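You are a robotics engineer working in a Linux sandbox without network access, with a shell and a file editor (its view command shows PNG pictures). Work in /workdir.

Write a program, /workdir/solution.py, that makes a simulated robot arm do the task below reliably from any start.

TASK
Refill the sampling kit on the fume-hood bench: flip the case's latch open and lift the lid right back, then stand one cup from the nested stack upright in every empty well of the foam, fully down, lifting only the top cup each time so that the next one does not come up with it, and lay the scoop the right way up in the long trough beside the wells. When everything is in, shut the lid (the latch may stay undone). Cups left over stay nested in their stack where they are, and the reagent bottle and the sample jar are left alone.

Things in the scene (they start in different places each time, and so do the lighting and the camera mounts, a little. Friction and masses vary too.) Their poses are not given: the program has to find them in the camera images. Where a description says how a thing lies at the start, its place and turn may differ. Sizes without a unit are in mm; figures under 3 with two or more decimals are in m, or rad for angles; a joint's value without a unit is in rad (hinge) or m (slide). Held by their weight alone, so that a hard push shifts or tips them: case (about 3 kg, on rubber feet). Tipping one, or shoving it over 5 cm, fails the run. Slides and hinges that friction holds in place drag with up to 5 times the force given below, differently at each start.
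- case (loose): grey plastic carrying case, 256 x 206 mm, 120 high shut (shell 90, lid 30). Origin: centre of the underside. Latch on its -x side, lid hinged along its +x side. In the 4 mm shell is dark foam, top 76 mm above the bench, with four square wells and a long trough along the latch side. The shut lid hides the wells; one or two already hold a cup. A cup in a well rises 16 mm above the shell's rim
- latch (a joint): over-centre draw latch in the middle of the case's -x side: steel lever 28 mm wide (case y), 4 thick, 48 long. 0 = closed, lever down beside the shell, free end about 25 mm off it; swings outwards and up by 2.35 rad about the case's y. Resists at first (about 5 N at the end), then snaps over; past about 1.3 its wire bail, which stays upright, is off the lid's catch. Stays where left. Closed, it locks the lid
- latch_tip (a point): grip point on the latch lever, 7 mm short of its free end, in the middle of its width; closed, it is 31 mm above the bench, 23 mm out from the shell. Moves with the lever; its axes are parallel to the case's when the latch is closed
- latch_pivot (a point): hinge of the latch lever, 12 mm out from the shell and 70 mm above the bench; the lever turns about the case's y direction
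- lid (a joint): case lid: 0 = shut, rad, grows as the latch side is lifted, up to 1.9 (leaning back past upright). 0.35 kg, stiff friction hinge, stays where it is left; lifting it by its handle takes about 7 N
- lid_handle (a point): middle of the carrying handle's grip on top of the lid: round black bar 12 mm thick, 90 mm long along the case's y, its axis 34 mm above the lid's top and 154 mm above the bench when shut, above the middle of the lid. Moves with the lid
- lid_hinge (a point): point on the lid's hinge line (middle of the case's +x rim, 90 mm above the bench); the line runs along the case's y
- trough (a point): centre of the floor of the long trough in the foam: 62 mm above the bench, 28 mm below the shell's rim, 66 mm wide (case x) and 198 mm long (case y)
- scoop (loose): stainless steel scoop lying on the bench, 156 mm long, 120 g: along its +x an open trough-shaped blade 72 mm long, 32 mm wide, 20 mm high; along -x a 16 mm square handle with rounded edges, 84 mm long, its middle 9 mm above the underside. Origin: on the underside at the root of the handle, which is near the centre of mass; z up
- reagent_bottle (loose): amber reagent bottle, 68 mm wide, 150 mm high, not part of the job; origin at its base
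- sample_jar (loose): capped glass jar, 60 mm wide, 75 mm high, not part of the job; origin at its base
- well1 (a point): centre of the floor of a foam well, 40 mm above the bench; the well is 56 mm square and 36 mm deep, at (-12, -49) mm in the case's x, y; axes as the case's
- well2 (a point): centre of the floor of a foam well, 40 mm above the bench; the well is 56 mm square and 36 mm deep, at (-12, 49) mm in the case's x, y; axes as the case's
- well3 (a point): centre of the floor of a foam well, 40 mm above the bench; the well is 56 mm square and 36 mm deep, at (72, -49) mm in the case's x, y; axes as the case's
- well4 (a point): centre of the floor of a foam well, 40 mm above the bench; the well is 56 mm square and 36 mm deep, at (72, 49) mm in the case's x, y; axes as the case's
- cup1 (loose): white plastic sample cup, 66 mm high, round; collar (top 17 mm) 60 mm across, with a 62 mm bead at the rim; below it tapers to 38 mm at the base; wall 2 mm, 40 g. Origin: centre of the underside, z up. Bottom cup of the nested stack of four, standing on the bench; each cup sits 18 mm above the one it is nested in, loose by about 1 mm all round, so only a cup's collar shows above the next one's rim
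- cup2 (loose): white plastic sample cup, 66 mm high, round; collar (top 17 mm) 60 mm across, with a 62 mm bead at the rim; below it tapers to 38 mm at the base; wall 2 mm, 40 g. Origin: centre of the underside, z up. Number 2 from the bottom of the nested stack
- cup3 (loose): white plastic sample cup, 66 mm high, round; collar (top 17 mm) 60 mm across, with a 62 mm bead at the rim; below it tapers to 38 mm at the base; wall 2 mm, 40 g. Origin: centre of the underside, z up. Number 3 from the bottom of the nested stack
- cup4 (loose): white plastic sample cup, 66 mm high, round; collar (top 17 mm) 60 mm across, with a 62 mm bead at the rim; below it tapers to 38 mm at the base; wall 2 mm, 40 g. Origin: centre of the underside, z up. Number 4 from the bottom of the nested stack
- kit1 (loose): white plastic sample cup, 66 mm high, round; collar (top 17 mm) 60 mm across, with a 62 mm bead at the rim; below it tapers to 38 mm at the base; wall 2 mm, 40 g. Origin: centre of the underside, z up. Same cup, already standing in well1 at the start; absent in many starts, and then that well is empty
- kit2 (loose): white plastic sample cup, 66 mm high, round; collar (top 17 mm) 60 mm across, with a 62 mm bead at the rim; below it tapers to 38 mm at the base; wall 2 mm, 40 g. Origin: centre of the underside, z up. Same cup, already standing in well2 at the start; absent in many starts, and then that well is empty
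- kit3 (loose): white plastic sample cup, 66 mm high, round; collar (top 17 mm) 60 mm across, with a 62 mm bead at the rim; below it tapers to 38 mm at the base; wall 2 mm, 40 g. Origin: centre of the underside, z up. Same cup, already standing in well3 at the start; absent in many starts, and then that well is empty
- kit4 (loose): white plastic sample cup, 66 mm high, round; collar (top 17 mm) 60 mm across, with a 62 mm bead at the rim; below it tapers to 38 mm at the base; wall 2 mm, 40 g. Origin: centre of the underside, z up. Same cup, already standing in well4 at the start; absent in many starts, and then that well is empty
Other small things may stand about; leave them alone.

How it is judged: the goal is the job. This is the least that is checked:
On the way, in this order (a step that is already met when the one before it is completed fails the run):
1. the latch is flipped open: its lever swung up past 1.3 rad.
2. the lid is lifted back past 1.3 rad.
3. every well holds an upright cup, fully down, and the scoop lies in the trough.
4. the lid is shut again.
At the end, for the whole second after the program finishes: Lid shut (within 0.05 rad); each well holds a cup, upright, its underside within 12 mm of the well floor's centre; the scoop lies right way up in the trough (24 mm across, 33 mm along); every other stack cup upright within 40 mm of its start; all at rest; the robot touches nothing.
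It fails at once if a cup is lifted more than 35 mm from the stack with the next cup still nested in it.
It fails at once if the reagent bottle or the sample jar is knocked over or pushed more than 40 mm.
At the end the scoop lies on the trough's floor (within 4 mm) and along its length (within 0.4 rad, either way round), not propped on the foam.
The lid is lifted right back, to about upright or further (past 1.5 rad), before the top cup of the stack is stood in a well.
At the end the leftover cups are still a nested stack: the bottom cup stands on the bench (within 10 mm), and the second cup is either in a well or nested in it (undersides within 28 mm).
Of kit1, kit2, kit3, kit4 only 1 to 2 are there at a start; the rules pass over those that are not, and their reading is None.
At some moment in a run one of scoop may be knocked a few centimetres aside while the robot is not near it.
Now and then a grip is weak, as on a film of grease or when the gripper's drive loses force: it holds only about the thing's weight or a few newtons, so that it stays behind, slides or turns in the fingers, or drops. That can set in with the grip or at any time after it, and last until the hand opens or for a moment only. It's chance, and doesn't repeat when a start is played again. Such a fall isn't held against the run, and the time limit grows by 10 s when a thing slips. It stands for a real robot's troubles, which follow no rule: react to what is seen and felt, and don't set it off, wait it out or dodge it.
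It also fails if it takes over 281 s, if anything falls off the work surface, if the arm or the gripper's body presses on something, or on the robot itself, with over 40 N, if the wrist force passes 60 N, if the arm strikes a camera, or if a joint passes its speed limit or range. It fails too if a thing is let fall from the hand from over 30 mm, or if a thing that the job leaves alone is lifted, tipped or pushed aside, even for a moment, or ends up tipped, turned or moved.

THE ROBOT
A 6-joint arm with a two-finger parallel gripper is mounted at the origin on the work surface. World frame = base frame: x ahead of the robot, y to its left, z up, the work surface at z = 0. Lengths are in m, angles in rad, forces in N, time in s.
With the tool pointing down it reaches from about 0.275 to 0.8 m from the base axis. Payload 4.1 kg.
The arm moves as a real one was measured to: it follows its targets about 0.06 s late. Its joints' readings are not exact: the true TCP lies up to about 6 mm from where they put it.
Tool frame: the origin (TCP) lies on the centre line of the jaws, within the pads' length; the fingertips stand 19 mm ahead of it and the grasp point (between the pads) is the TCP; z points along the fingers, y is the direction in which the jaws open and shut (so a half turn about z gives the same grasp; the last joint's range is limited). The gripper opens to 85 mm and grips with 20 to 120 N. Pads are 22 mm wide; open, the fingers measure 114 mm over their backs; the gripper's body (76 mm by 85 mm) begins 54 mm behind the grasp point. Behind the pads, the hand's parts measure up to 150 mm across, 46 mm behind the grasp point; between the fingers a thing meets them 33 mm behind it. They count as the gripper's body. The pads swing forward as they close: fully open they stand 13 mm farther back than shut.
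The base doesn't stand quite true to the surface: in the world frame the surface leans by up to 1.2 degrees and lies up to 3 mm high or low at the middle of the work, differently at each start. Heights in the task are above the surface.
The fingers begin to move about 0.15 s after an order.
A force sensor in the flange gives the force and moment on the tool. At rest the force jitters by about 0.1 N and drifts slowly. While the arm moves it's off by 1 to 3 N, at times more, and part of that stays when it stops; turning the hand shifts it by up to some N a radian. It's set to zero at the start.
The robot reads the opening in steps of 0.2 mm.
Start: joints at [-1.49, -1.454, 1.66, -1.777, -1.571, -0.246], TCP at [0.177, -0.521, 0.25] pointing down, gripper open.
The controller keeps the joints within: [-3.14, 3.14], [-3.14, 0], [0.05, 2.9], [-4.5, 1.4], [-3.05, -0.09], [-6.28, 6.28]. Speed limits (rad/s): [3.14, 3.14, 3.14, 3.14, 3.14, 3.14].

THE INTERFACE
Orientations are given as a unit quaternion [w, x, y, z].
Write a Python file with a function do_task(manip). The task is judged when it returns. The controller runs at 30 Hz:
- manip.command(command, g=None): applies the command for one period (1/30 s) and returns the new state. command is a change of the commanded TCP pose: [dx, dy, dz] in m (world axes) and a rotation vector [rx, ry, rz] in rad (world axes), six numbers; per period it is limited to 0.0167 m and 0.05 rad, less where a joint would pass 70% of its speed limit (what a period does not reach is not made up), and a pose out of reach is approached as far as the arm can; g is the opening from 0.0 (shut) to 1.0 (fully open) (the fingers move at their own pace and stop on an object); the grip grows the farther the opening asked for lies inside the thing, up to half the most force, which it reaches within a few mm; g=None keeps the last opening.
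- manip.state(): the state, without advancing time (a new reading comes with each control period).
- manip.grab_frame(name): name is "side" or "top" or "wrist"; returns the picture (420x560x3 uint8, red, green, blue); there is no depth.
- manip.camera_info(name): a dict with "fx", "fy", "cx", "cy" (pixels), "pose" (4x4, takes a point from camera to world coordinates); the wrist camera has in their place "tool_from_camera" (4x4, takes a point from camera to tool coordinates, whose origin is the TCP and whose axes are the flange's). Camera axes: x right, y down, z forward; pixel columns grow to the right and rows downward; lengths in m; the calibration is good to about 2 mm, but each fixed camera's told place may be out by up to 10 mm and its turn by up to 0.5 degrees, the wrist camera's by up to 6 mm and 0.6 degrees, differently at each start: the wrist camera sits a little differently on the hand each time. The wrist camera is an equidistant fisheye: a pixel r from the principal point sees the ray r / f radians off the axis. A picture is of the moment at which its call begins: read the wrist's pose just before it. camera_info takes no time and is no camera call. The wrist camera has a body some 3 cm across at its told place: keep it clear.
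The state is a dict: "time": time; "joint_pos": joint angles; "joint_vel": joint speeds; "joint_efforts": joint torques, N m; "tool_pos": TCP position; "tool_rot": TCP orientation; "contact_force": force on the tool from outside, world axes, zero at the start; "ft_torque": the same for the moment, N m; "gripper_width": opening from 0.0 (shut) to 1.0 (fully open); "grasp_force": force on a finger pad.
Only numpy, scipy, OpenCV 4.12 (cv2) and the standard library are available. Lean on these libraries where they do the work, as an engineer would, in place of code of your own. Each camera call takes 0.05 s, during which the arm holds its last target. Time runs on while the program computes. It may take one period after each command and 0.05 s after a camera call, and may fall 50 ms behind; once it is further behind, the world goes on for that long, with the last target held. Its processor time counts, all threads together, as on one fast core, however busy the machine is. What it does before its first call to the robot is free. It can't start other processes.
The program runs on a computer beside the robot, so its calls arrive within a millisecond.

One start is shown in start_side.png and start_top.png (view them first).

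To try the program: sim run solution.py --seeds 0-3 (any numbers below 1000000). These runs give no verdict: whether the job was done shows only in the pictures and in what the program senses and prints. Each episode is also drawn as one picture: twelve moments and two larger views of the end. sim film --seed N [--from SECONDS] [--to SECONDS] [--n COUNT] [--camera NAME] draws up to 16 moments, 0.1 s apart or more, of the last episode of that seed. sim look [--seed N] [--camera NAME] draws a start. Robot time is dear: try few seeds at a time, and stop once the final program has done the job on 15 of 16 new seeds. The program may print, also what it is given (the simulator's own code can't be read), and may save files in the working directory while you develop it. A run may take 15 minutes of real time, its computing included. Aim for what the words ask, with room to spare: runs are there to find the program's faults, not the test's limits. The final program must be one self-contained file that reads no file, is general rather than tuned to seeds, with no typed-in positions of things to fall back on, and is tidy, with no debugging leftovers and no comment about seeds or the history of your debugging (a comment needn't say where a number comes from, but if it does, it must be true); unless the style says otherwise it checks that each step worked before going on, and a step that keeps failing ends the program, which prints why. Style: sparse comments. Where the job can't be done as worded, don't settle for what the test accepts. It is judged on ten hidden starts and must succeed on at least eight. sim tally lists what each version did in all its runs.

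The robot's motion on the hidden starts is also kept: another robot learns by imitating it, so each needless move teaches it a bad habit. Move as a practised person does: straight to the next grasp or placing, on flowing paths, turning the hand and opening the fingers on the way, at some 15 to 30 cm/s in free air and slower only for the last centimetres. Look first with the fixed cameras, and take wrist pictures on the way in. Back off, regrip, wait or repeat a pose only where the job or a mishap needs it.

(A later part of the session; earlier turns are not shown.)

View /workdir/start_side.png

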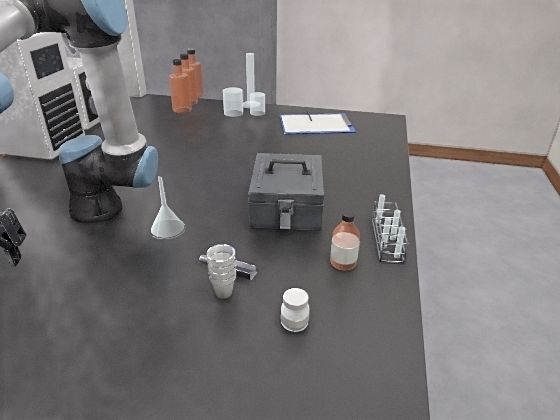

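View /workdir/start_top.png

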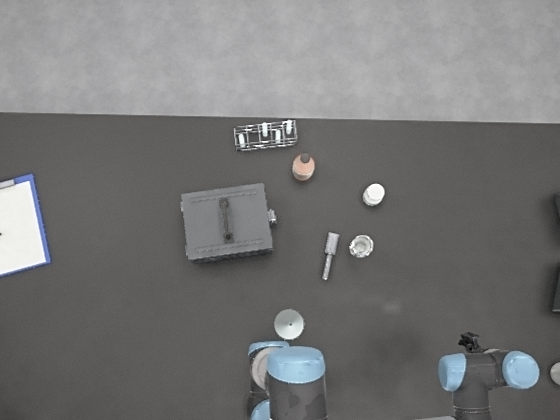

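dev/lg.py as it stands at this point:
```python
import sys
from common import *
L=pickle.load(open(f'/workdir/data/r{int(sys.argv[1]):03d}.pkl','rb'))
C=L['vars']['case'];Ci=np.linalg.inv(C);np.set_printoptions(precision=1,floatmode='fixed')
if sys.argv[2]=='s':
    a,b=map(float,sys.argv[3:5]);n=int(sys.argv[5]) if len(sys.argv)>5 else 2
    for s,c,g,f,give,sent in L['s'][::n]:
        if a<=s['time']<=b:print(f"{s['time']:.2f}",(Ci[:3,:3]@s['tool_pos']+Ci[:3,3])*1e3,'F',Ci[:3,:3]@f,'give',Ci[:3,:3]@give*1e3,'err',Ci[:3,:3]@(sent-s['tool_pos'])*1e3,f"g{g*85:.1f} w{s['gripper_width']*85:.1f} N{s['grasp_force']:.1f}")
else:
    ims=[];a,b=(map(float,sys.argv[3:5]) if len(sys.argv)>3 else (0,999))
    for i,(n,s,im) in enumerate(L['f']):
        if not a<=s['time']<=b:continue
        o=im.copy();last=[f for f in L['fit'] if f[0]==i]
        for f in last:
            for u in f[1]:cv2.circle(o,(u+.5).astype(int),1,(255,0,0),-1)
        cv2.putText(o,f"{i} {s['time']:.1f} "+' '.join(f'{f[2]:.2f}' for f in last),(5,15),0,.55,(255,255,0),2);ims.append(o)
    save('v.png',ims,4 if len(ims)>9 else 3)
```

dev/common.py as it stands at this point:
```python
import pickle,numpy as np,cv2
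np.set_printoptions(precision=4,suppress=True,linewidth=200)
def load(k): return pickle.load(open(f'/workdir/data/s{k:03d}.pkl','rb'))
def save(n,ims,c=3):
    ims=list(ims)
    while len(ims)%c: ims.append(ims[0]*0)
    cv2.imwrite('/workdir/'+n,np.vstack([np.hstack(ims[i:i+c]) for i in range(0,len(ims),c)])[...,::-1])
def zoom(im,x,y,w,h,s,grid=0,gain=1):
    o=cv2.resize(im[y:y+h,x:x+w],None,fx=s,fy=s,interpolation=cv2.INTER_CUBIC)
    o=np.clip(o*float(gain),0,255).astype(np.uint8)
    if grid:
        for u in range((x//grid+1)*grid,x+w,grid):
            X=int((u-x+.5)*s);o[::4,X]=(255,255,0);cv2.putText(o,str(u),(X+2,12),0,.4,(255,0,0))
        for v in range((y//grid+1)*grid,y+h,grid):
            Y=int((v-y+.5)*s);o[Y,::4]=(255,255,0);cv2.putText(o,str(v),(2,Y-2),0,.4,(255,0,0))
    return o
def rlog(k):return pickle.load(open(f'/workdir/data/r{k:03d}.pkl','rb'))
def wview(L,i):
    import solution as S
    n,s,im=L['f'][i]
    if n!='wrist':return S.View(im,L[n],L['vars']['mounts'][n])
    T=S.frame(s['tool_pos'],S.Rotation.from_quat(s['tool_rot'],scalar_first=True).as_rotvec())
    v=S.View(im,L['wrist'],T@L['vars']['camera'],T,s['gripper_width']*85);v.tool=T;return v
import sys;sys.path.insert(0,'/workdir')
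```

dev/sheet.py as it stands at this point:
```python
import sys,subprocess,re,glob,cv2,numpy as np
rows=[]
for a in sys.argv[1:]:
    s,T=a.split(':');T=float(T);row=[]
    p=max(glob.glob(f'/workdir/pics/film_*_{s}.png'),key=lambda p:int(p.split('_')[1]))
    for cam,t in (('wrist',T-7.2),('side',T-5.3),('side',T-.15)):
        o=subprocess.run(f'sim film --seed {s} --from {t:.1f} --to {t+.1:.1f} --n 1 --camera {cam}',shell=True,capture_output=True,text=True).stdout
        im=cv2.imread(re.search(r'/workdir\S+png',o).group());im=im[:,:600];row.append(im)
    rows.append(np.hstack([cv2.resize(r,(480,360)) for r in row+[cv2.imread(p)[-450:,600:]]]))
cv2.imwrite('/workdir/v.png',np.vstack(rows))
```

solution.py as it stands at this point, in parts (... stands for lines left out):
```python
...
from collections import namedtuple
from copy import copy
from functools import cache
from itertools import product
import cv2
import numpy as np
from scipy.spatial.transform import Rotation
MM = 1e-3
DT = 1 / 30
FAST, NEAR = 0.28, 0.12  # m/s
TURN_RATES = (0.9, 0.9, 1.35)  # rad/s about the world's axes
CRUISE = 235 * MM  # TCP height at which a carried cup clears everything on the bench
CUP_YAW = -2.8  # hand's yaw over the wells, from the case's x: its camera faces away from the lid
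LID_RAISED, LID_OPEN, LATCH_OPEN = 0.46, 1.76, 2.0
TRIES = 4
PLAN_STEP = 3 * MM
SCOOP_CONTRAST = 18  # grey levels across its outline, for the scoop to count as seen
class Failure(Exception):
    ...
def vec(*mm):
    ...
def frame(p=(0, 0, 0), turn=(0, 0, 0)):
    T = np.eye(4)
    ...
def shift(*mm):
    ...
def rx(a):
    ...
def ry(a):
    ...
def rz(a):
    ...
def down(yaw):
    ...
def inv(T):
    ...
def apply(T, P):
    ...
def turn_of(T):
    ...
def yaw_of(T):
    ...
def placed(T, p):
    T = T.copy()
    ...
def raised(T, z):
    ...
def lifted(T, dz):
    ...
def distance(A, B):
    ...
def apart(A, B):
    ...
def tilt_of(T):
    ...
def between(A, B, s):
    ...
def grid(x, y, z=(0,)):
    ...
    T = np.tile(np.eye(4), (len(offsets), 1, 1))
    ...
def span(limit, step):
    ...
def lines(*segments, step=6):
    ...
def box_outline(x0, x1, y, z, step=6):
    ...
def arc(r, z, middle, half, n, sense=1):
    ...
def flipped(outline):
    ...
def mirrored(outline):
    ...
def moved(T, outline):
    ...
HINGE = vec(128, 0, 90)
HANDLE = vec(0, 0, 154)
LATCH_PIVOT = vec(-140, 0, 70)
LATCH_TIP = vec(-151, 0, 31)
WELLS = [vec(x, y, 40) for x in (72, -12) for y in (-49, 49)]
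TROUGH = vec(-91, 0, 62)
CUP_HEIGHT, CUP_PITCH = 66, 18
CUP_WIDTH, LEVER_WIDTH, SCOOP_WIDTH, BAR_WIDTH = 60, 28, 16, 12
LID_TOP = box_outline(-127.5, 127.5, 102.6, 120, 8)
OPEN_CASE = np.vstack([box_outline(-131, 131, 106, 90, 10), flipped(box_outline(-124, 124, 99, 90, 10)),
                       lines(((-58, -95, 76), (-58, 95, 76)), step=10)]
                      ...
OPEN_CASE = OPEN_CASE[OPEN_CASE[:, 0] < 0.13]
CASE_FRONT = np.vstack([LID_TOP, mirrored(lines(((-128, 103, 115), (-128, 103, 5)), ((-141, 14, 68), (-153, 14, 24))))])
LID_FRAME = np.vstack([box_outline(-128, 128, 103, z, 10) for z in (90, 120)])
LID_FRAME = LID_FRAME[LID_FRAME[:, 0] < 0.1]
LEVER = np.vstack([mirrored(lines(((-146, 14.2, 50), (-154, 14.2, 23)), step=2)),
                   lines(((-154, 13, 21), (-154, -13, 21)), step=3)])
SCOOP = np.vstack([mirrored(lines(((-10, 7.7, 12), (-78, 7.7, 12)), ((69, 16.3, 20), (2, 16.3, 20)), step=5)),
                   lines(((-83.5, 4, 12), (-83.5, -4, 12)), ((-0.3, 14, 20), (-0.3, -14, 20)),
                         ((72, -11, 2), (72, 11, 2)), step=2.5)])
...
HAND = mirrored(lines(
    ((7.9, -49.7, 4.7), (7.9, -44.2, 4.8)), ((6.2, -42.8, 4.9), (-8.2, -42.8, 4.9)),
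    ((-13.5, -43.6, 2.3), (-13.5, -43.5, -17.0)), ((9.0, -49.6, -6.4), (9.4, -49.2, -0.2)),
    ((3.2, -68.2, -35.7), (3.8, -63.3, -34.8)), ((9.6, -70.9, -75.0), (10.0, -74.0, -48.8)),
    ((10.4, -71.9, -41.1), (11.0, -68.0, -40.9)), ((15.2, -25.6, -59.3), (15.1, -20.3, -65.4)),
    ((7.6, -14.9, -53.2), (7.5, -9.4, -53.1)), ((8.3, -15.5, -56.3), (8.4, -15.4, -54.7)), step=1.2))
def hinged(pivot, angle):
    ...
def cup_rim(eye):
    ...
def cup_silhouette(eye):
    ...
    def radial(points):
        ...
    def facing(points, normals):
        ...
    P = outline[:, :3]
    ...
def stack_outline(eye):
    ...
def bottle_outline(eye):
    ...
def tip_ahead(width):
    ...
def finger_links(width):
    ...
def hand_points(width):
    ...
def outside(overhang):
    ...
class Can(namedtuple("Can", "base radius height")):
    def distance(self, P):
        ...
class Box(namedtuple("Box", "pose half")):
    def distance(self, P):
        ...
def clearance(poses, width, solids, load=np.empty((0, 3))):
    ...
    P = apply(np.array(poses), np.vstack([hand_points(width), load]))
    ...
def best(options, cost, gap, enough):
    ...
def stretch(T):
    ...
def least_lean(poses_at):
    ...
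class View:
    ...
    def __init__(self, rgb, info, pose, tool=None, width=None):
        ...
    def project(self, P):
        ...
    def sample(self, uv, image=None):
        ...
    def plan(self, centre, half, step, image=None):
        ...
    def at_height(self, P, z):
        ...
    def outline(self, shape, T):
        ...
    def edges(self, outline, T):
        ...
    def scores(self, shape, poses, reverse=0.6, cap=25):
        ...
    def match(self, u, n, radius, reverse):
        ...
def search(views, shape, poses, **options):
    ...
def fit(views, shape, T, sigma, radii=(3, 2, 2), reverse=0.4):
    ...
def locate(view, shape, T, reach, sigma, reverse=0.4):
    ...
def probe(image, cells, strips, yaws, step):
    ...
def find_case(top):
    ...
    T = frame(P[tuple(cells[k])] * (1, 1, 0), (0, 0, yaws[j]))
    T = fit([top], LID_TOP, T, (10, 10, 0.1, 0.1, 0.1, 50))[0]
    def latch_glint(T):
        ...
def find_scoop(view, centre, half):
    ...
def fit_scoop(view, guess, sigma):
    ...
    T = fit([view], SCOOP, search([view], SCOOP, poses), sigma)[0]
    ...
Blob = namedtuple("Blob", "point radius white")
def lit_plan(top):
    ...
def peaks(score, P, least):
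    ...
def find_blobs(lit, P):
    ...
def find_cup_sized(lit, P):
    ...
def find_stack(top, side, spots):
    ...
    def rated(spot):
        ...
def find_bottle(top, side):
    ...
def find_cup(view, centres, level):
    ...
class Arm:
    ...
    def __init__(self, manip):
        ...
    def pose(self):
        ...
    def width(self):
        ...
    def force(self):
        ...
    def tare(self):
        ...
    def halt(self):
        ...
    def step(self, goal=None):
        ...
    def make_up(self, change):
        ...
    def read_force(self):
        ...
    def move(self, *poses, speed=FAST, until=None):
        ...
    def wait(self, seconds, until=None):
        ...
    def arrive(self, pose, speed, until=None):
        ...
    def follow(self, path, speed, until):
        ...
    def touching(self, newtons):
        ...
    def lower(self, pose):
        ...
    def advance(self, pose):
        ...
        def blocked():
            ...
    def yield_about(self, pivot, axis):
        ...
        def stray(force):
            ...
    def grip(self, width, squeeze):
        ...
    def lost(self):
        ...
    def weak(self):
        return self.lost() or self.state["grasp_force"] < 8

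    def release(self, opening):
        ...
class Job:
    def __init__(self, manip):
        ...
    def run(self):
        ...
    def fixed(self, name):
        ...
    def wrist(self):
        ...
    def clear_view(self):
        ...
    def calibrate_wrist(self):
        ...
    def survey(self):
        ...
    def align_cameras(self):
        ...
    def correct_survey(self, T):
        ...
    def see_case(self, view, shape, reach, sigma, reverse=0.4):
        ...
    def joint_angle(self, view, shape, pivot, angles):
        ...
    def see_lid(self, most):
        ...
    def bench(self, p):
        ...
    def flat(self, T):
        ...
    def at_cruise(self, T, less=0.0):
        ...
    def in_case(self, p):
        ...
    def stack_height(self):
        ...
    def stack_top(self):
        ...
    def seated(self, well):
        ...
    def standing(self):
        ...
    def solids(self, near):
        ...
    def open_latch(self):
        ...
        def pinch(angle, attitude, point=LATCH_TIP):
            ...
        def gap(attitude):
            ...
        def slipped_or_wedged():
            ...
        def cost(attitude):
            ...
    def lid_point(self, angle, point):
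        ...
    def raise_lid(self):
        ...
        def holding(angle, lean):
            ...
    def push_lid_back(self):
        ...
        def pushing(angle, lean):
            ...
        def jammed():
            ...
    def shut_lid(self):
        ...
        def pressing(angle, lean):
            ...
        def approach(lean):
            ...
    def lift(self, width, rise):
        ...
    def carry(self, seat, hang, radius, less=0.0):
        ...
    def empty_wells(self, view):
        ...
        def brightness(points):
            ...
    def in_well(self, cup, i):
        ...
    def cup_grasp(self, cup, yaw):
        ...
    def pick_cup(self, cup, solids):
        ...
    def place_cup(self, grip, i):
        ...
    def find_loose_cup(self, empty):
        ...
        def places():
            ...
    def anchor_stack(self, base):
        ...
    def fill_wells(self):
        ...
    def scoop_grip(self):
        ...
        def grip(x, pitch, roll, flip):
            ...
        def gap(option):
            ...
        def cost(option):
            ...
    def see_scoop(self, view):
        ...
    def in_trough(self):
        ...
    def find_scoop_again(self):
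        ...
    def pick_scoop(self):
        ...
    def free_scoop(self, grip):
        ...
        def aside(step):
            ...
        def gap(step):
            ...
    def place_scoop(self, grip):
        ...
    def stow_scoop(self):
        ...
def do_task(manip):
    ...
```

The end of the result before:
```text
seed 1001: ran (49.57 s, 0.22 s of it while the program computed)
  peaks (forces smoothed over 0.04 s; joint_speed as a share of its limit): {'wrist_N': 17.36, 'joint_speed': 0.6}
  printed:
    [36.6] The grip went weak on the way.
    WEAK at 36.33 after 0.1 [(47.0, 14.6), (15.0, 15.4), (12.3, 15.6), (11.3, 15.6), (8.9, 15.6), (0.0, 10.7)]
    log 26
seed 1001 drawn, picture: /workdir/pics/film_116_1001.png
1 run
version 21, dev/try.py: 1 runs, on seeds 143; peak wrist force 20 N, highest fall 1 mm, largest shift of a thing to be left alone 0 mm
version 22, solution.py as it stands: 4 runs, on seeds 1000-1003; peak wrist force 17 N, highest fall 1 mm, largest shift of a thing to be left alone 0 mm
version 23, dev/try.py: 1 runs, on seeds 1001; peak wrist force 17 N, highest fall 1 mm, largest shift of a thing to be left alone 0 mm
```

```bash
cd /workdir/dev; python3 lg.py 26 s 35.8 39.2 1 | cut -c1-58,100-; python3 lg.py 26 f 33 45; python3 lg.py 25 s 40.6 41.4 1 | cut -c1-58,100-; python3 lg.py 24 s 38.9 39.6 1 | cut -c1-58,100-
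```

View /workdir/v.png

```text
35.80 [-223.6   51.7   24.8] F [-0.8  0.4 -1.2] give [ 0.00.0 N0.0
35.83 [-223.6   51.7   24.6] F [-0.3  0.8 -1.4] give [ 0.00.0 N0.0
35.87 [-223.6   51.7   24.6] F [-0.2  0.8 -1.2] give [ 0.00.0 N0.0
35.90 [-223.6   51.7   24.6] F [-0.2  0.7 -1.4] give [ 0.00.0 N0.0
35.93 [-223.6   51.7   24.6] F [-0.3  0.6 -1.4] give [ 0.0 N0.0
35.97 [-223.6   51.7   24.6] F [-0.3  0.7 -1.3] give [ 0.08.6 N0.0
36.00 [-223.6   51.6   24.6] F [-0.1  0.6 -1.5] give [ 0.04.2 N0.0
36.03 [-223.6   51.6   24.7] F [-0.2  0.6 -1.6] give [ 0.09.3 N0.0
36.07 [-223.6   51.6   24.6] F [-0.4  0.7 -1.4] give [ 0.04.9 N31.9
36.10 [-223.7   51.5   24.8] F [0.6 1.6 2.7] give [ 0.0 -0 N47.8
36.13 [-223.7   51.6   24.8] F [0.1 1.4 1.4] give [ 0.0 -0 N48.1
36.17 [-223.7   51.6   24.8] F [0.1 1.3 1.0] give [ 0.0 -0 N48.1
36.20 [-223.7   51.5   24.8] F [-0.2  0.9  1.0] give [ 0.0.4 N48.1
36.23 [-223.7   51.6   24.8] F [-0.0  1.0  0.9] give [ 0.0.4 N48.1
36.27 [-223.6   51.6   24.8] F [-0.1  0.5 -0.0] give [ 0.0.4 N47.7
36.30 [-223.6   51.7   25.0] F [-0.3  0.3 -2.4] give [ 0.0.6 N47.0
36.33 [-223.6   51.7   25.5] F [-0.3  0.7 -3.2] give [ 0.0.4 N16.2
36.37 [-223.6   51.8   26.3] F [-0.1  0.6 -2.8] give [ 0.0.4 N15.0
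36.40 [-223.5   51.8   27.5] F [-0.6  0.2 -3.3] give [ 0.0.6 N12.6
36.43 [-223.6   51.8   29.2] F [-0.2  0.6 -3.0] give [ 0.0.6 N12.3
36.47 [-223.5   51.8   31.2] F [-0.5  0.3 -2.8] give [ 0.0.6 N11.9
36.50 [-223.6   51.8   33.4] F [-0.3 -0.1 -2.9] give [ 0.0.6 N11.3
36.53 [-223.6   51.8   35.9] F [-0.2  0.1 -3.5] give [ 0.0.6 N10.4
36.57 [-223.6   51.8   38.4] F [-1.2  0.0 -3.2] give [ 0.0.6 N8.9
36.60 [-223.6   51.7   41.1] F [-0.8 -0.2 -2.5] give [ 0.0.4 N3.1
36.63 [-223.6   51.6   43.8] F [-0.7 -0.1 -2.5] give [0.0 0
36.67 [-223.7   51.5   45.3] F [-0.5  0.1  0.6] give [0.0 0
36.70 [-223.7   51.4   45.7] F [-0.4  0.6 -0.3] give [0.0 N0.0
36.73 [-223.7   51.5   45.7] F [-0.2  0.9 -1.4] give [0.0 N0.0
36.77 [-223.6   51.6   45.6] F [-0.2  0.8 -1.8] give [0.0 N0.0
36.80 [-223.6   51.6   45.5] F [-0.3  0.6 -1.9] give [0.0  N0.0
36.83 [-223.6   51.6   45.5] F [-0.3  0.8 -1.8] give [0.0  N0.0
36.87 [-223.6   51.6   45.4] F [-0.4  0.9 -1.8] give [0.0  N0.0
36.90 [-223.6   51.6   45.4] F [-0.3  0.6 -1.7] give [0.0  N0.0
36.93 [-223.6   51.6   45.4] F [-0.3  0.9 -1.9] give [0.0  N0.0
36.97 [-223.6   51.7   45.5] F [-0.3  0.7 -1.7] give [0.0  N0.0
37.00 [-223.6   51.8   45.8] F [-0.3  0.9 -1.8] give [0.0  N0.0
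37.03 [-223.5   52.1   46.7] F [-0.6  0.6 -2.3] give [0.0  N0.0
37.07 [-223.5   52.5   48.5] F [-0.5 -0.2 -2.8] give [0.0  N0.0
37.10 [-223.3   53.2   51.6] F [-0.5  0.1 -3.4] give [0.0  N0.0
37.13 [-223.2   54.2   56.0] F [ 0.1 -0.6 -4.3] give [0.0  N0.0
37.17 [-223.0   55.3   61.9] F [ 0.0 -0.7 -3.1] give [0.0  N0.0
37.20 [-222.8   56.7   69.1] F [-0.6 -0.6 -4.1] give [0.0  N0.0
37.23 [-222.7   58.2   77.3] F [-0.3  0.9 -3.4] give [0.0  N0.0
37.32 [-222.7   60.1   91.4] F [-0.2  0.6 -3.3] give [0.0  N0.0
37.35 [-222.2   61.9   96.1] F [-0.3 -0.1 -5.9] give [0.0  N0.0
37.38 [-222.0   63.4  103.2] F [-0.3  0.0 -4.2] give [0.0  N0.0
37.42 [-222.0   64.7  110.5] F [-0.2  1.3 -2.7] give [0.0 .0
37.45 [-221.9   65.9  116.3] F [-0.3  1.4 -0.7] give [0.0 .0
37.48 [-221.9   66.8  120.1] F [-0.3  1.2  1.9] give [0.0 .0
37.57 [-221.7   68.2  121.0] F [-0.3  0.4  1.8] give [0.0  N0.0
37.60 [-221.8   68.4  119.2] F [-0.4  0.2  0.7] give [0.0  N0.0
37.63 [-221.8   68.5  115.5] F [-0.6  0.9  1.5] give [0.0  N0.0
37.67 [-221.8   68.5  110.2] F [-0.2  0.2  1.1] give [0.0  N0.0
37.70 [-221.8   68.4  103.9] F [-0.6  0.6  0.3] give [0.0  N0.0
37.73 [-221.9   68.0   97.3] F [-0.7  0.1 -0.5] give [0.0  N0.0
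37.77 [-221.9   67.4   90.9] F [ 0.6  0.0 -1.1] give [0.0  N0.0
37.80 [-222.0   66.6   84.7] F [ 0.9 -0.6 -2.1] give [0.0  N0.0
37.83 [-222.1   65.5   78.9] F [ 1.2  0.7 -1.8] give [0.0  N0.0
37.87 [-222.2   64.4   73.4] F [ 0.6  0.4 -2.2] give [0.0  N0.0
37.90 [-222.3   63.1   68.3] F [ 0.1  0.2 -2.4] give [0.0  N0.0
37.93 [-222.5   62.0   63.5] F [ 0.9 -0.9 -2.1] give [0.0  N0.0
37.97 [-222.6   60.9   59.0] F [ 0.8  0.1 -2.6] give [0.0  N0.0
38.00 [-222.7   59.8   54.9] F [ 0.7  0.1 -3.1] give [0.0  N0.0
38.03 [-222.8   58.8   50.9] F [ 1.1 -0.4 -2.7] give [0.0  N0.0
38.07 [-222.9   57.9   47.2] F [ 0.9 -0.2 -3.4] give [0.0  N0.0
38.10 [-223.0   57.1   43.8] F [-0.0  0.2 -3.0] give [0.0  N0.0
38.13 [-223.1   56.3   40.8] F [ 0.6  0.6 -2.0] give [0.0  N0.0
38.17 [-223.1   55.6   38.1] F [ 1.0  0.4 -3.6] give [0.0  N0.0
38.20 [-223.2   55.0   35.9] F [ 1.3 -0.5 -3.2] give [0.0  N0.0
38.23 [-223.3   54.6   33.9] F [ 0.9  0.3 -2.5] give [0.0  N0.0
38.27 [-223.3   54.1   32.2] F [ 0.7 -0.0 -2.5] give [0.0  N0.0
38.30 [-223.4   53.7   30.8] F [ 0.8  0.5 -2.2] give [0.0  N0.0
38.33 [-223.4   53.4   29.5] F [ 0.8  0.5 -2.3] give [0.0  N0.0
38.37 [-223.4   53.1   28.4] F [ 0.8  0.1 -2.6] give [0.0  N0.0
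38.40 [-223.5   52.9   27.5] F [ 0.5  0.1 -2.4] give [0.0  N0.0
38.43 [-223.5   52.7   26.8] F [ 0.4 -0.5 -2.2] give [0.0  N0.0
38.47 [-223.5   52.6   26.3] F [ 0.7 -0.3 -2.3] give [0.0  N0.0
38.50 [-223.5   52.5   26.0] F [ 0.4 -0.1 -1.9] give [0.0  N0.0
38.53 [-223.5   52.4   25.9] F [ 0.8 -0.1 -2.2] give [0.0  N0.0
38.57 [-223.5   52.4   25.8] F [ 0.7  0.1 -2.0] give [0.0  N0.0
38.60 [-223.5   52.4   25.8] F [ 0.7 -0.0 -1.9] give [0.0  N0.0
38.63 [-223.5   52.4   25.8] F [ 0.7  0.3 -1.9] give [0.0 .0
38.67 [-223.5   52.4   25.8] F [ 0.6  0.0 -1.9] give [0.0  N0.0
38.70 [-223.5   52.4   25.9] F [ 0.6 -0.2 -2.0] give [0.0 .0
38.73 [-223.5   52.4   25.9] F [ 0.5  0.1 -2.2] give [0.0  N0.0
38.77 [-223.5   52.4   25.9] F [ 0.5 -0.1 -2.3] give [0.0  N30.5
38.80 [-223.6   52.3   26.0] F [1.1 0.5 1.5] give [0.0 0.06.3
38.83 [-223.6   52.3   26.0] F [0.9 0.4 0.9] give [0.0 0.06.7
38.87 [-223.6   52.3   26.0] F [1.0 0.4 0.5] give [0.0 0.06.7
38.90 [-223.6   52.3   26.0] F [0.7 0.6 0.3] give [0.0 0.0.7
38.93 [-223.6   52.3   26.0] F [0.7 0.3 0.1] give [0.0 0.0.6
38.97 [-223.6   52.4   26.1] F [ 0.5  0.3 -0.7] give [0.0 N46.4
39.00 [-223.5   52.5   26.2] F [ 0.6 -0.1 -3.2] give [0.0 N46.4
39.03 [-223.5   52.5   26.7] F [ 0.7 -0.4 -3.9] give [0.0 N60.0
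39.07 [-223.4   52.6   27.5] F [ 0.4 -0.4 -4.2] give [0.0 N60.0
39.10 [-223.4   52.6   28.7] F [ 0.2 -0.2 -5.0] give [0.0 N60.0
39.13 [-223.4   52.6   30.4] F [ 0.8 -0.0 -3.8] give [0.0 N60.0
39.17 [-223.4   52.6   32.4] F [ 0.5 -0.2 -4.7] give [0.0 N60.0
39.20 [-223.5   52.5   34.7] F [ 0.4  0.1 -4.2] give [0.0 N60.0
40.61 [-481.2 -297.4   23.9] F [1.3 1.0 2.7] give [0.0 0.0.4
40.64 [-481.4 -297.5   24.1] F [-0.4  0.1  5.4] give [0.0  N3.8
40.67 [-481.5 -297.5   24.3] F [-0.2  0.8  6.7] give [0.0  N4.1
40.71 [-481.5 -297.6   24.4] F [0.0 0.6 7.3] give [0.0 0.04.2
40.74 [-481.5 -297.6   24.5] F [-1.7  0.8  9.9] give [0.0  N51.2
40.77 [-481.5 -297.6   24.5] F [0.0 0.7 7.0] give [0.0 0.01.8
40.81 [-481.5 -297.6   24.5] F [-0.0  0.5  7.4] give [0.0  N51.8
40.84 [-481.5 -297.6   24.5] F [0.1 0.6 7.6] give [0.0 0.0.8
40.88 [-481.5 -297.6   24.5] F [0.1 0.6 7.5] give [0.0 0.0.9
40.91 [-481.5 -297.6   24.6] F [0.1 0.4 7.0] give [0.0 0.0.0
40.94 [-481.4 -297.6   24.7] F [-0.1  0.4  5.5] give [0.0 N21.4
40.98 [-481.3 -297.4   24.8] F [0.3 0.5 0.5] give [0.0 0.0.8
41.01 [-481.2 -297.2   25.3] F [ 0.5  0.6 -1.6] give [0.0 N12.2
41.04 [-481.2 -297.1   26.4] F [ 0.3  0.7 -2.2] give [0.0 N11.5
41.08 [-481.1 -297.1   27.9] F [ 0.5  1.0 -2.6] give [0.0 N11.3
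41.11 [-481.1 -297.1   29.9] F [ 0.7  0.9 -2.3] give [0.0 N11.2
41.14 [-481.1 -297.1   32.2] F [ 1.4  0.7 -2.3] give [0.0 N11.2
41.17 [-481.1 -297.2   34.6] F [ 0.6  1.0 -1.7] give [0.0 N65.1
41.21 [-481.1 -297.2   37.1] F [ 1.1  0.6 -3.4] give [0.0 N65.1
41.24 [-481.2 -297.2   39.8] F [ 0.2  0.9 -3.0] give [0.0 N65.1
41.27 [-481.1 -297.2   42.7] F [-0.2  0.2 -3.4] give [0.0 N65.1
41.31 [-481.1 -297.1   46.1] F [ 0.2  0.2 -2.8] give [0.0 N65.1
41.34 [-481.0 -297.1   50.3] F [ 0.2  0.0 -3.5] give [0.0 N65.1
41.38 [-480.9 -297.1   55.4] F [ 0.1  0.7 -5.1] give [0.0 N65.1
38.92 [-185.3  -43.2   28.2] F [-0.2  0.8 -0.7] give [0.0  N0.0
38.96 [-185.3  -43.2   28.2] F [-0.5  0.9 -0.7] give [0.0  N0.0
38.99 [-185.3  -43.2   28.2] F [-0.4  0.9 -0.7] give [0.0  N0.0
39.02 [-185.3  -43.2   28.2] F [-0.3  1.0 -0.9] give [0.0  N0.4
39.06 [-185.3  -43.3   28.3] F [0.6 1.4 0.2] give [0.0 0.02.5
39.09 [-185.3  -43.3   28.4] F [0.4 1.9 6.1] give [0.0 0.01.1
39.12 [-185.3  -43.3   28.4] F [0.3 1.2 2.2] give [0.0 0.01.5
39.16 [-185.3  -43.3   28.4] F [0.2 1.2 2.4] give [0.0 0.01.6
39.19 [-185.3  -43.3   28.4] F [0.0 1.3 2.5] give [0.0 0.0.5
39.23 [-185.3  -43.3   28.5] F [-0.0  1.0  2.3] give [0.0 N51.4
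39.26 [-185.3  -43.3   28.5] F [0.0 0.8 1.4] give [0.0 0.0.0
39.29 [-185.3  -43.2   28.7] F [-0.3  0.3 -0.5] give [0.0 .6
39.33 [-185.2  -43.1   29.1] F [-0.3  0.7 -2.3] give [0.0 N57.1
39.36 [-185.2  -43.1   29.9] F [-0.1  0.8 -3.3] give [0.0 N56.8
39.39 [-185.2  -43.0   31.1] F [-0.2  0.6 -3.7] give [0.0 N56.8
39.42 [-185.2  -43.0   32.7] F [-0.1  0.3 -3.4] give [0.0 N56.8
39.46 [-185.2  -43.0   34.7] F [-0.0  0.9 -3.3] give [0.0 N56.8
39.49 [-185.2  -43.1   37.0] F [ 0.5  0.9 -3.2] give [0.0 N56.8
39.52 [-185.2  -43.1   39.4] F [ 0.7  0.4 -3.5] give [0.0 N56.8
39.56 [-185.3  -43.1   42.0] F [ 0.0  0.3 -3.3] give [0.0 N56.8
39.59 [-185.3  -43.1   44.5] F [-0.5  0.2 -3.5] give [0.0 N56.8
```

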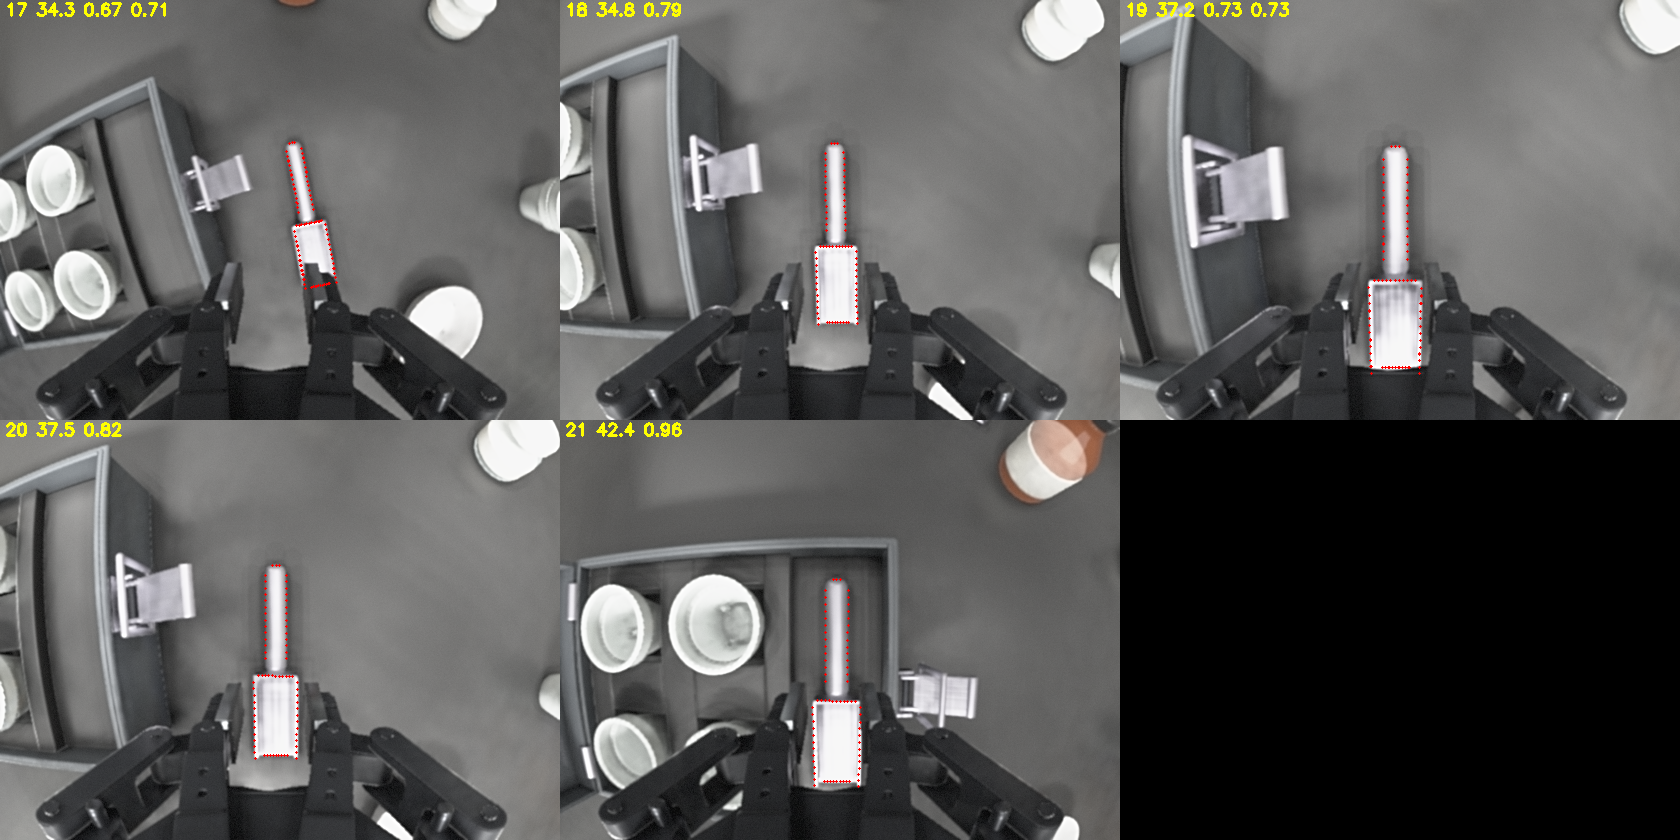

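```bash
cd /workdir/dev; python3 - <<'E'
from common import *
for k in (3,4,5,6,7,8,15,16,18,19,20,22,24,25,26):
    S=rlog(k)['s'];o=[];run=[]
    for e in S:
        w=e[0]['gripper_width']*85
        if e[2]*85<w-.2 and (run or e[0]['grasp_force']>8):run.append((round(w),e[0]['grasp_force']))
        elif run:
            if len(run)>8:o.append((run[5][0],round(min(r[1] for r in run[3:]))))
            run=[]
    print(k,o)
E
```

```text
3 [(27, 20), (11, 33), (58, 62), (59, 62), (14, 61)]
4 [(27, 20), (11, 33), (58, 63), (58, 63), (14, 61)]
5 [(27, 21), (11, 33), (58, 63), (58, 62), (14, 61)]
6 [(27, 21), (11, 33), (58, 63), (59, 63), (58, 63), (14, 61)]
7 [(27, 22), (11, 33), (58, 46), (59, 57), (15, 50)]
8 [(28, 15), (27, 14), (11, 33), (58, 43), (58, 45), (59, 60), (14, 45)]
15 [(27, 20), (11, 32), (58, 45), (59, 64), (59, 62), (59, 62), (58, 46), (15, 48), (14, 47)]
16 [(27, 21), (11, 33), (59, 62), (59, 63), (59, 62), (15, 50)]
18 [(27, 20), (11, 33), (59, 62), (59, 62), (58, 43), (14, 46)]
19 [(27, 17), (27, 7), (27, 21), (11, 32), (58, 44), (58, 44), (14, 46)]
20 [(27, 22), (11, 33), (58, 51), (58, 46), (14, 48)]
22 [(27, 27), (27, 24), (27, 20), (11, 33), (58, 42), (58, 3), (58, 44), (59, 61), (15, 34)]
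24 [(27, 20), (11, 33), (58, 42), (58, 45), (59, 62), (15, 51)]
25 [(27, 22), (11, 33), (58, 44), (59, 63), (15, 11)]
26 [(27, 22), (11, 32), (58, 50), (59, 63), (14, 0), (14, 46)]
```

```bash
cd /workdir; sed -i 's/return self.lost() or self.state\["grasp_force"\] < 8/return self.lost() or self.state["grasp_force"] < 20/' solution.py; sim run solution.py --seeds 2000-2003 | tee /tmp/o; python3 dev/sheet.py $(sed -n 's/^seed \([0-9]*\): ran (\([0-9.]*\) s.*/\1:\2/p' /tmp/o); sim tally | tail -1
```

View /workdir/v.png

```text
seed 2000: ran (46.85 s, 0.23 s of it while the program computed)
  peaks (forces smoothed over 0.04 s; joint_speed as a share of its limit): {'wrist_N': 14.86, 'joint_speed': 0.53}
seed 2001: ran (44.74 s, 0.26 s of it while the program computed)
  peaks (forces smoothed over 0.04 s; joint_speed as a share of its limit): {'wrist_N': 14.04, 'joint_speed': 0.53}
seed 2002: ran (54.18 s, 0.27 s of it while the program computed)
  peaks (forces smoothed over 0.04 s; joint_speed as a share of its limit): {'wrist_N': 14.22, 'joint_speed': 0.56}
seed 2003: ran (54.29 s, 0.24 s of it while the program computed)
  peaks (forces smoothed over 0.04 s; joint_speed as a share of its limit): {'wrist_N': 13.74, 'joint_speed': 0.51}
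seed 2000 drawn, picture: /workdir/pics/film_120_2000.png
seed 2001 drawn, picture: /workdir/pics/film_120_2001.png
seed 2002 drawn, picture: /workdir/pics/film_120_2002.png
seed 2003 drawn, picture: /workdir/pics/film_120_2003.png
4 run
version 24, solution.py as it stands: 4 runs, on seeds 2000-2003; peak wrist force 15 N, highest fall 1 mm, largest shift of a thing to be left alone 0 mm
```

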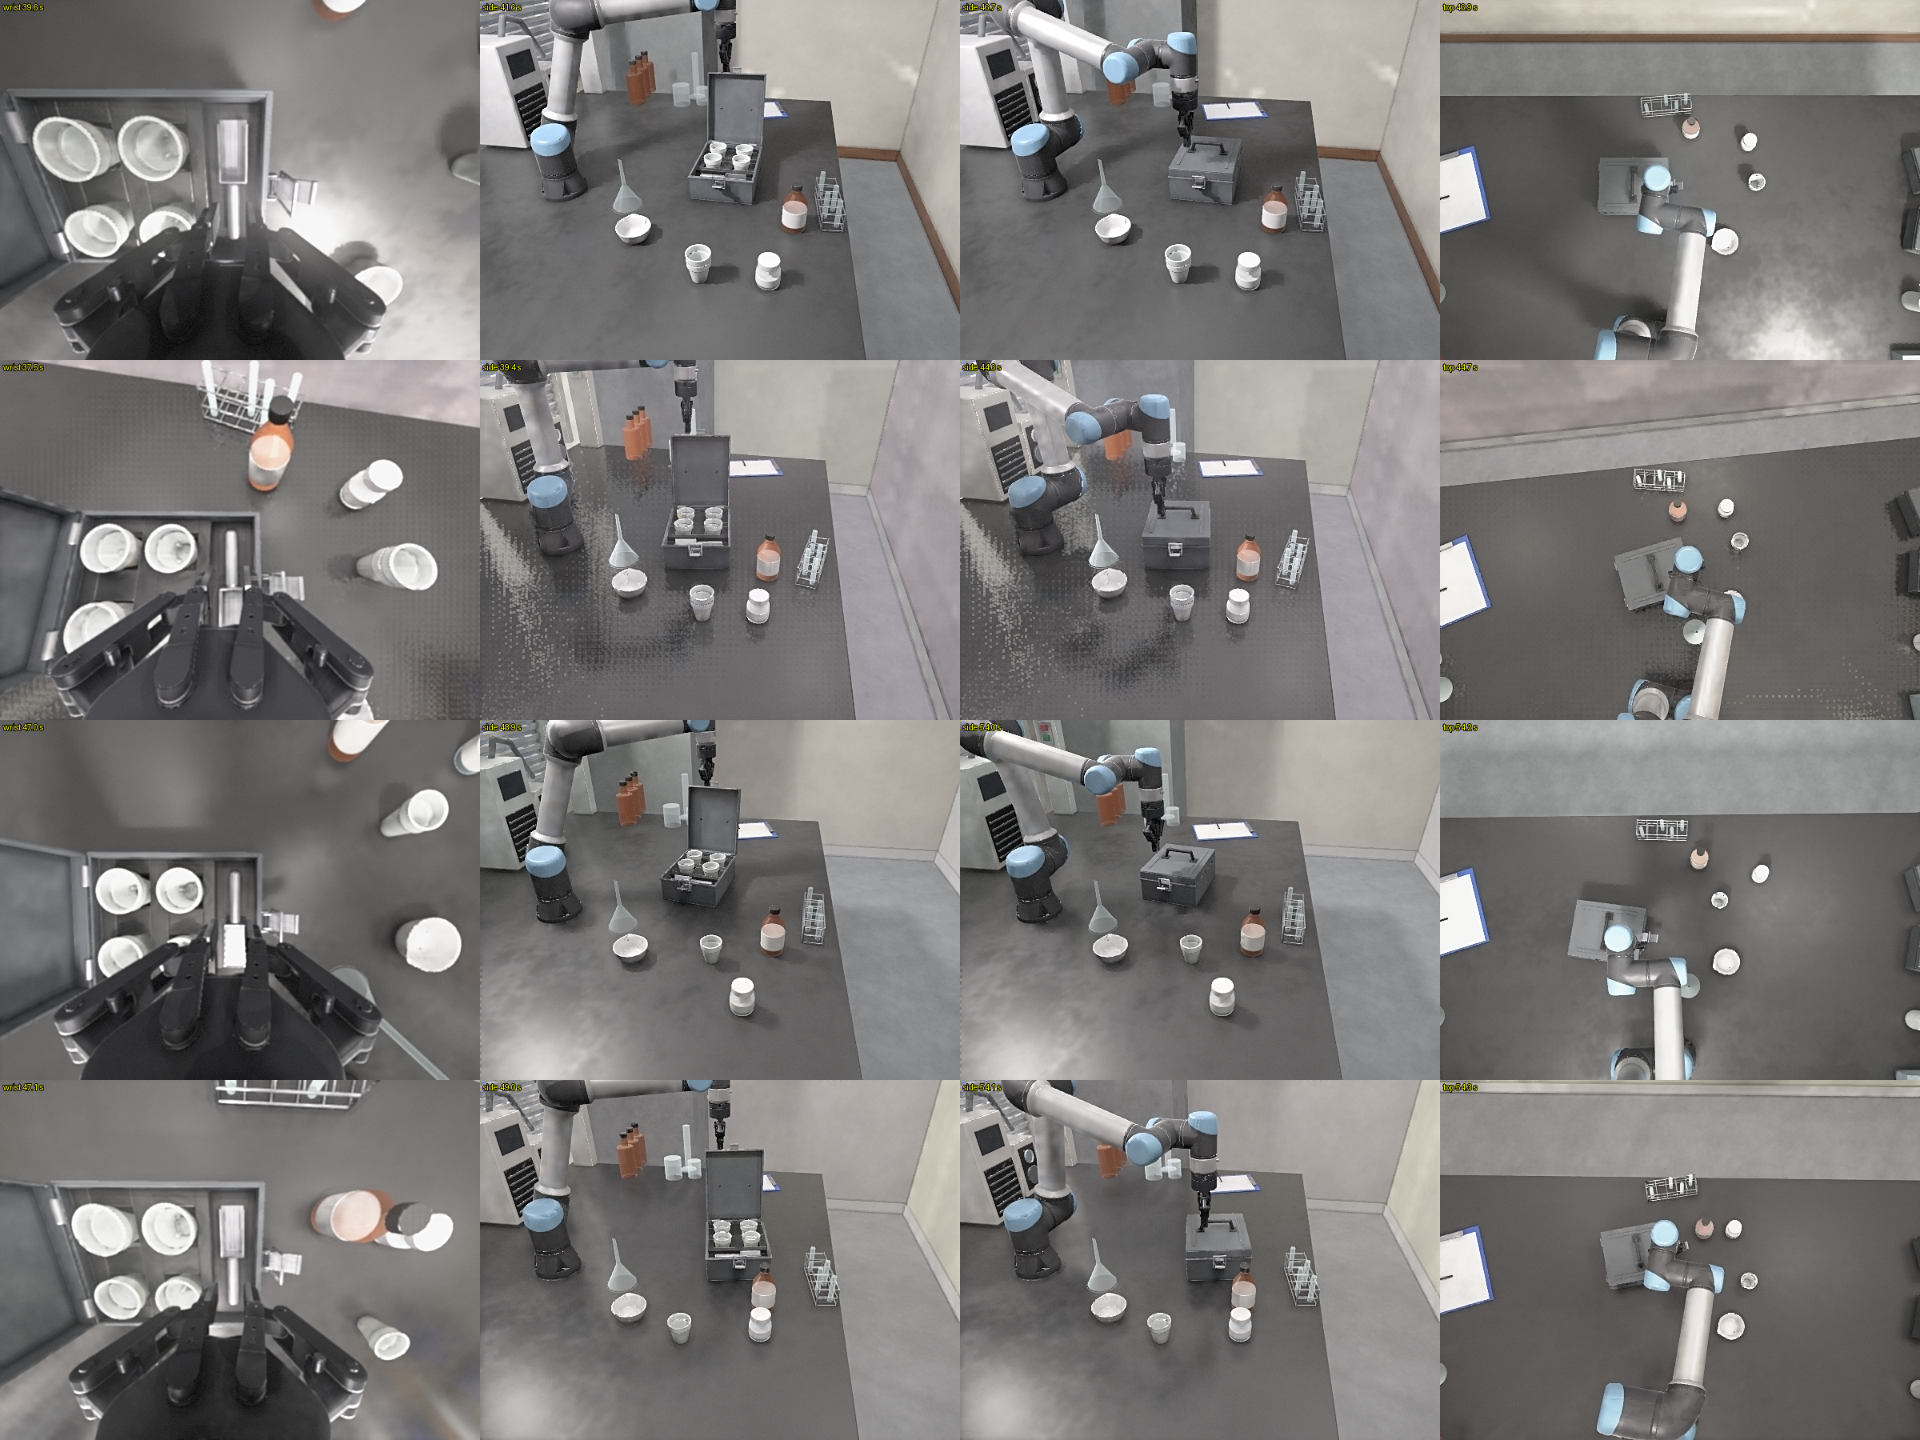

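```bash
cd /workdir; sim run solution.py --seeds 2004-2007 | tee /tmp/o; python3 dev/sheet.py $(sed -n 's/^seed \([0-9]*\): ran (\([0-9.]*\) s.*/\1:\2/p' /tmp/o); sim tally | tail -1
```

View /workdir/v.png

```text
seed 2004: ran (54.05 s, 0.2 s of it while the program computed)
  peaks (forces smoothed over 0.04 s; joint_speed as a share of its limit): {'wrist_N': 14.04, 'joint_speed': 0.51}
seed 2005: ran (45.98 s, 0.17 s of it while the program computed)
  peaks (forces smoothed over 0.04 s; joint_speed as a share of its limit): {'wrist_N': 14.95, 'joint_speed': 0.52}
seed 2006: ran (56.32 s, 0.17 s of it while the program computed)
  peaks (forces smoothed over 0.04 s; joint_speed as a share of its limit): {'wrist_N': 13.78, 'joint_speed': 0.58}
seed 2007: ran (1.74 s, 0.29 s of it while the program computed)
  peaks (forces smoothed over 0.04 s; joint_speed as a share of its limit): {'wrist_N': 0.02, 'joint_speed': 0.0}
  printed:
    Stopped: there is no room to open the latch without pushing something aside.
seed 2004 drawn, picture: /workdir/pics/film_124_2004.png
seed 2005 drawn, picture: /workdir/pics/film_124_2005.png
seed 2006 drawn, picture: /workdir/pics/film_124_2006.png
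4 run
version 24, solution.py as it stands: 8 runs, on seeds 2000-2007; peak wrist force 15 N, highest fall 1 mm, largest shift of a thing to be left alone 0 mm
Traceback (most recent call last):
  File "/workdir/dev/sheet.py", line 5, in <module>
    p=max(glob.glob(f'/workdir/pics/film_*_{s}.png'),key=lambda p:int(p.split('_')[1]))
ValueError: max() iterable argument is empty
```

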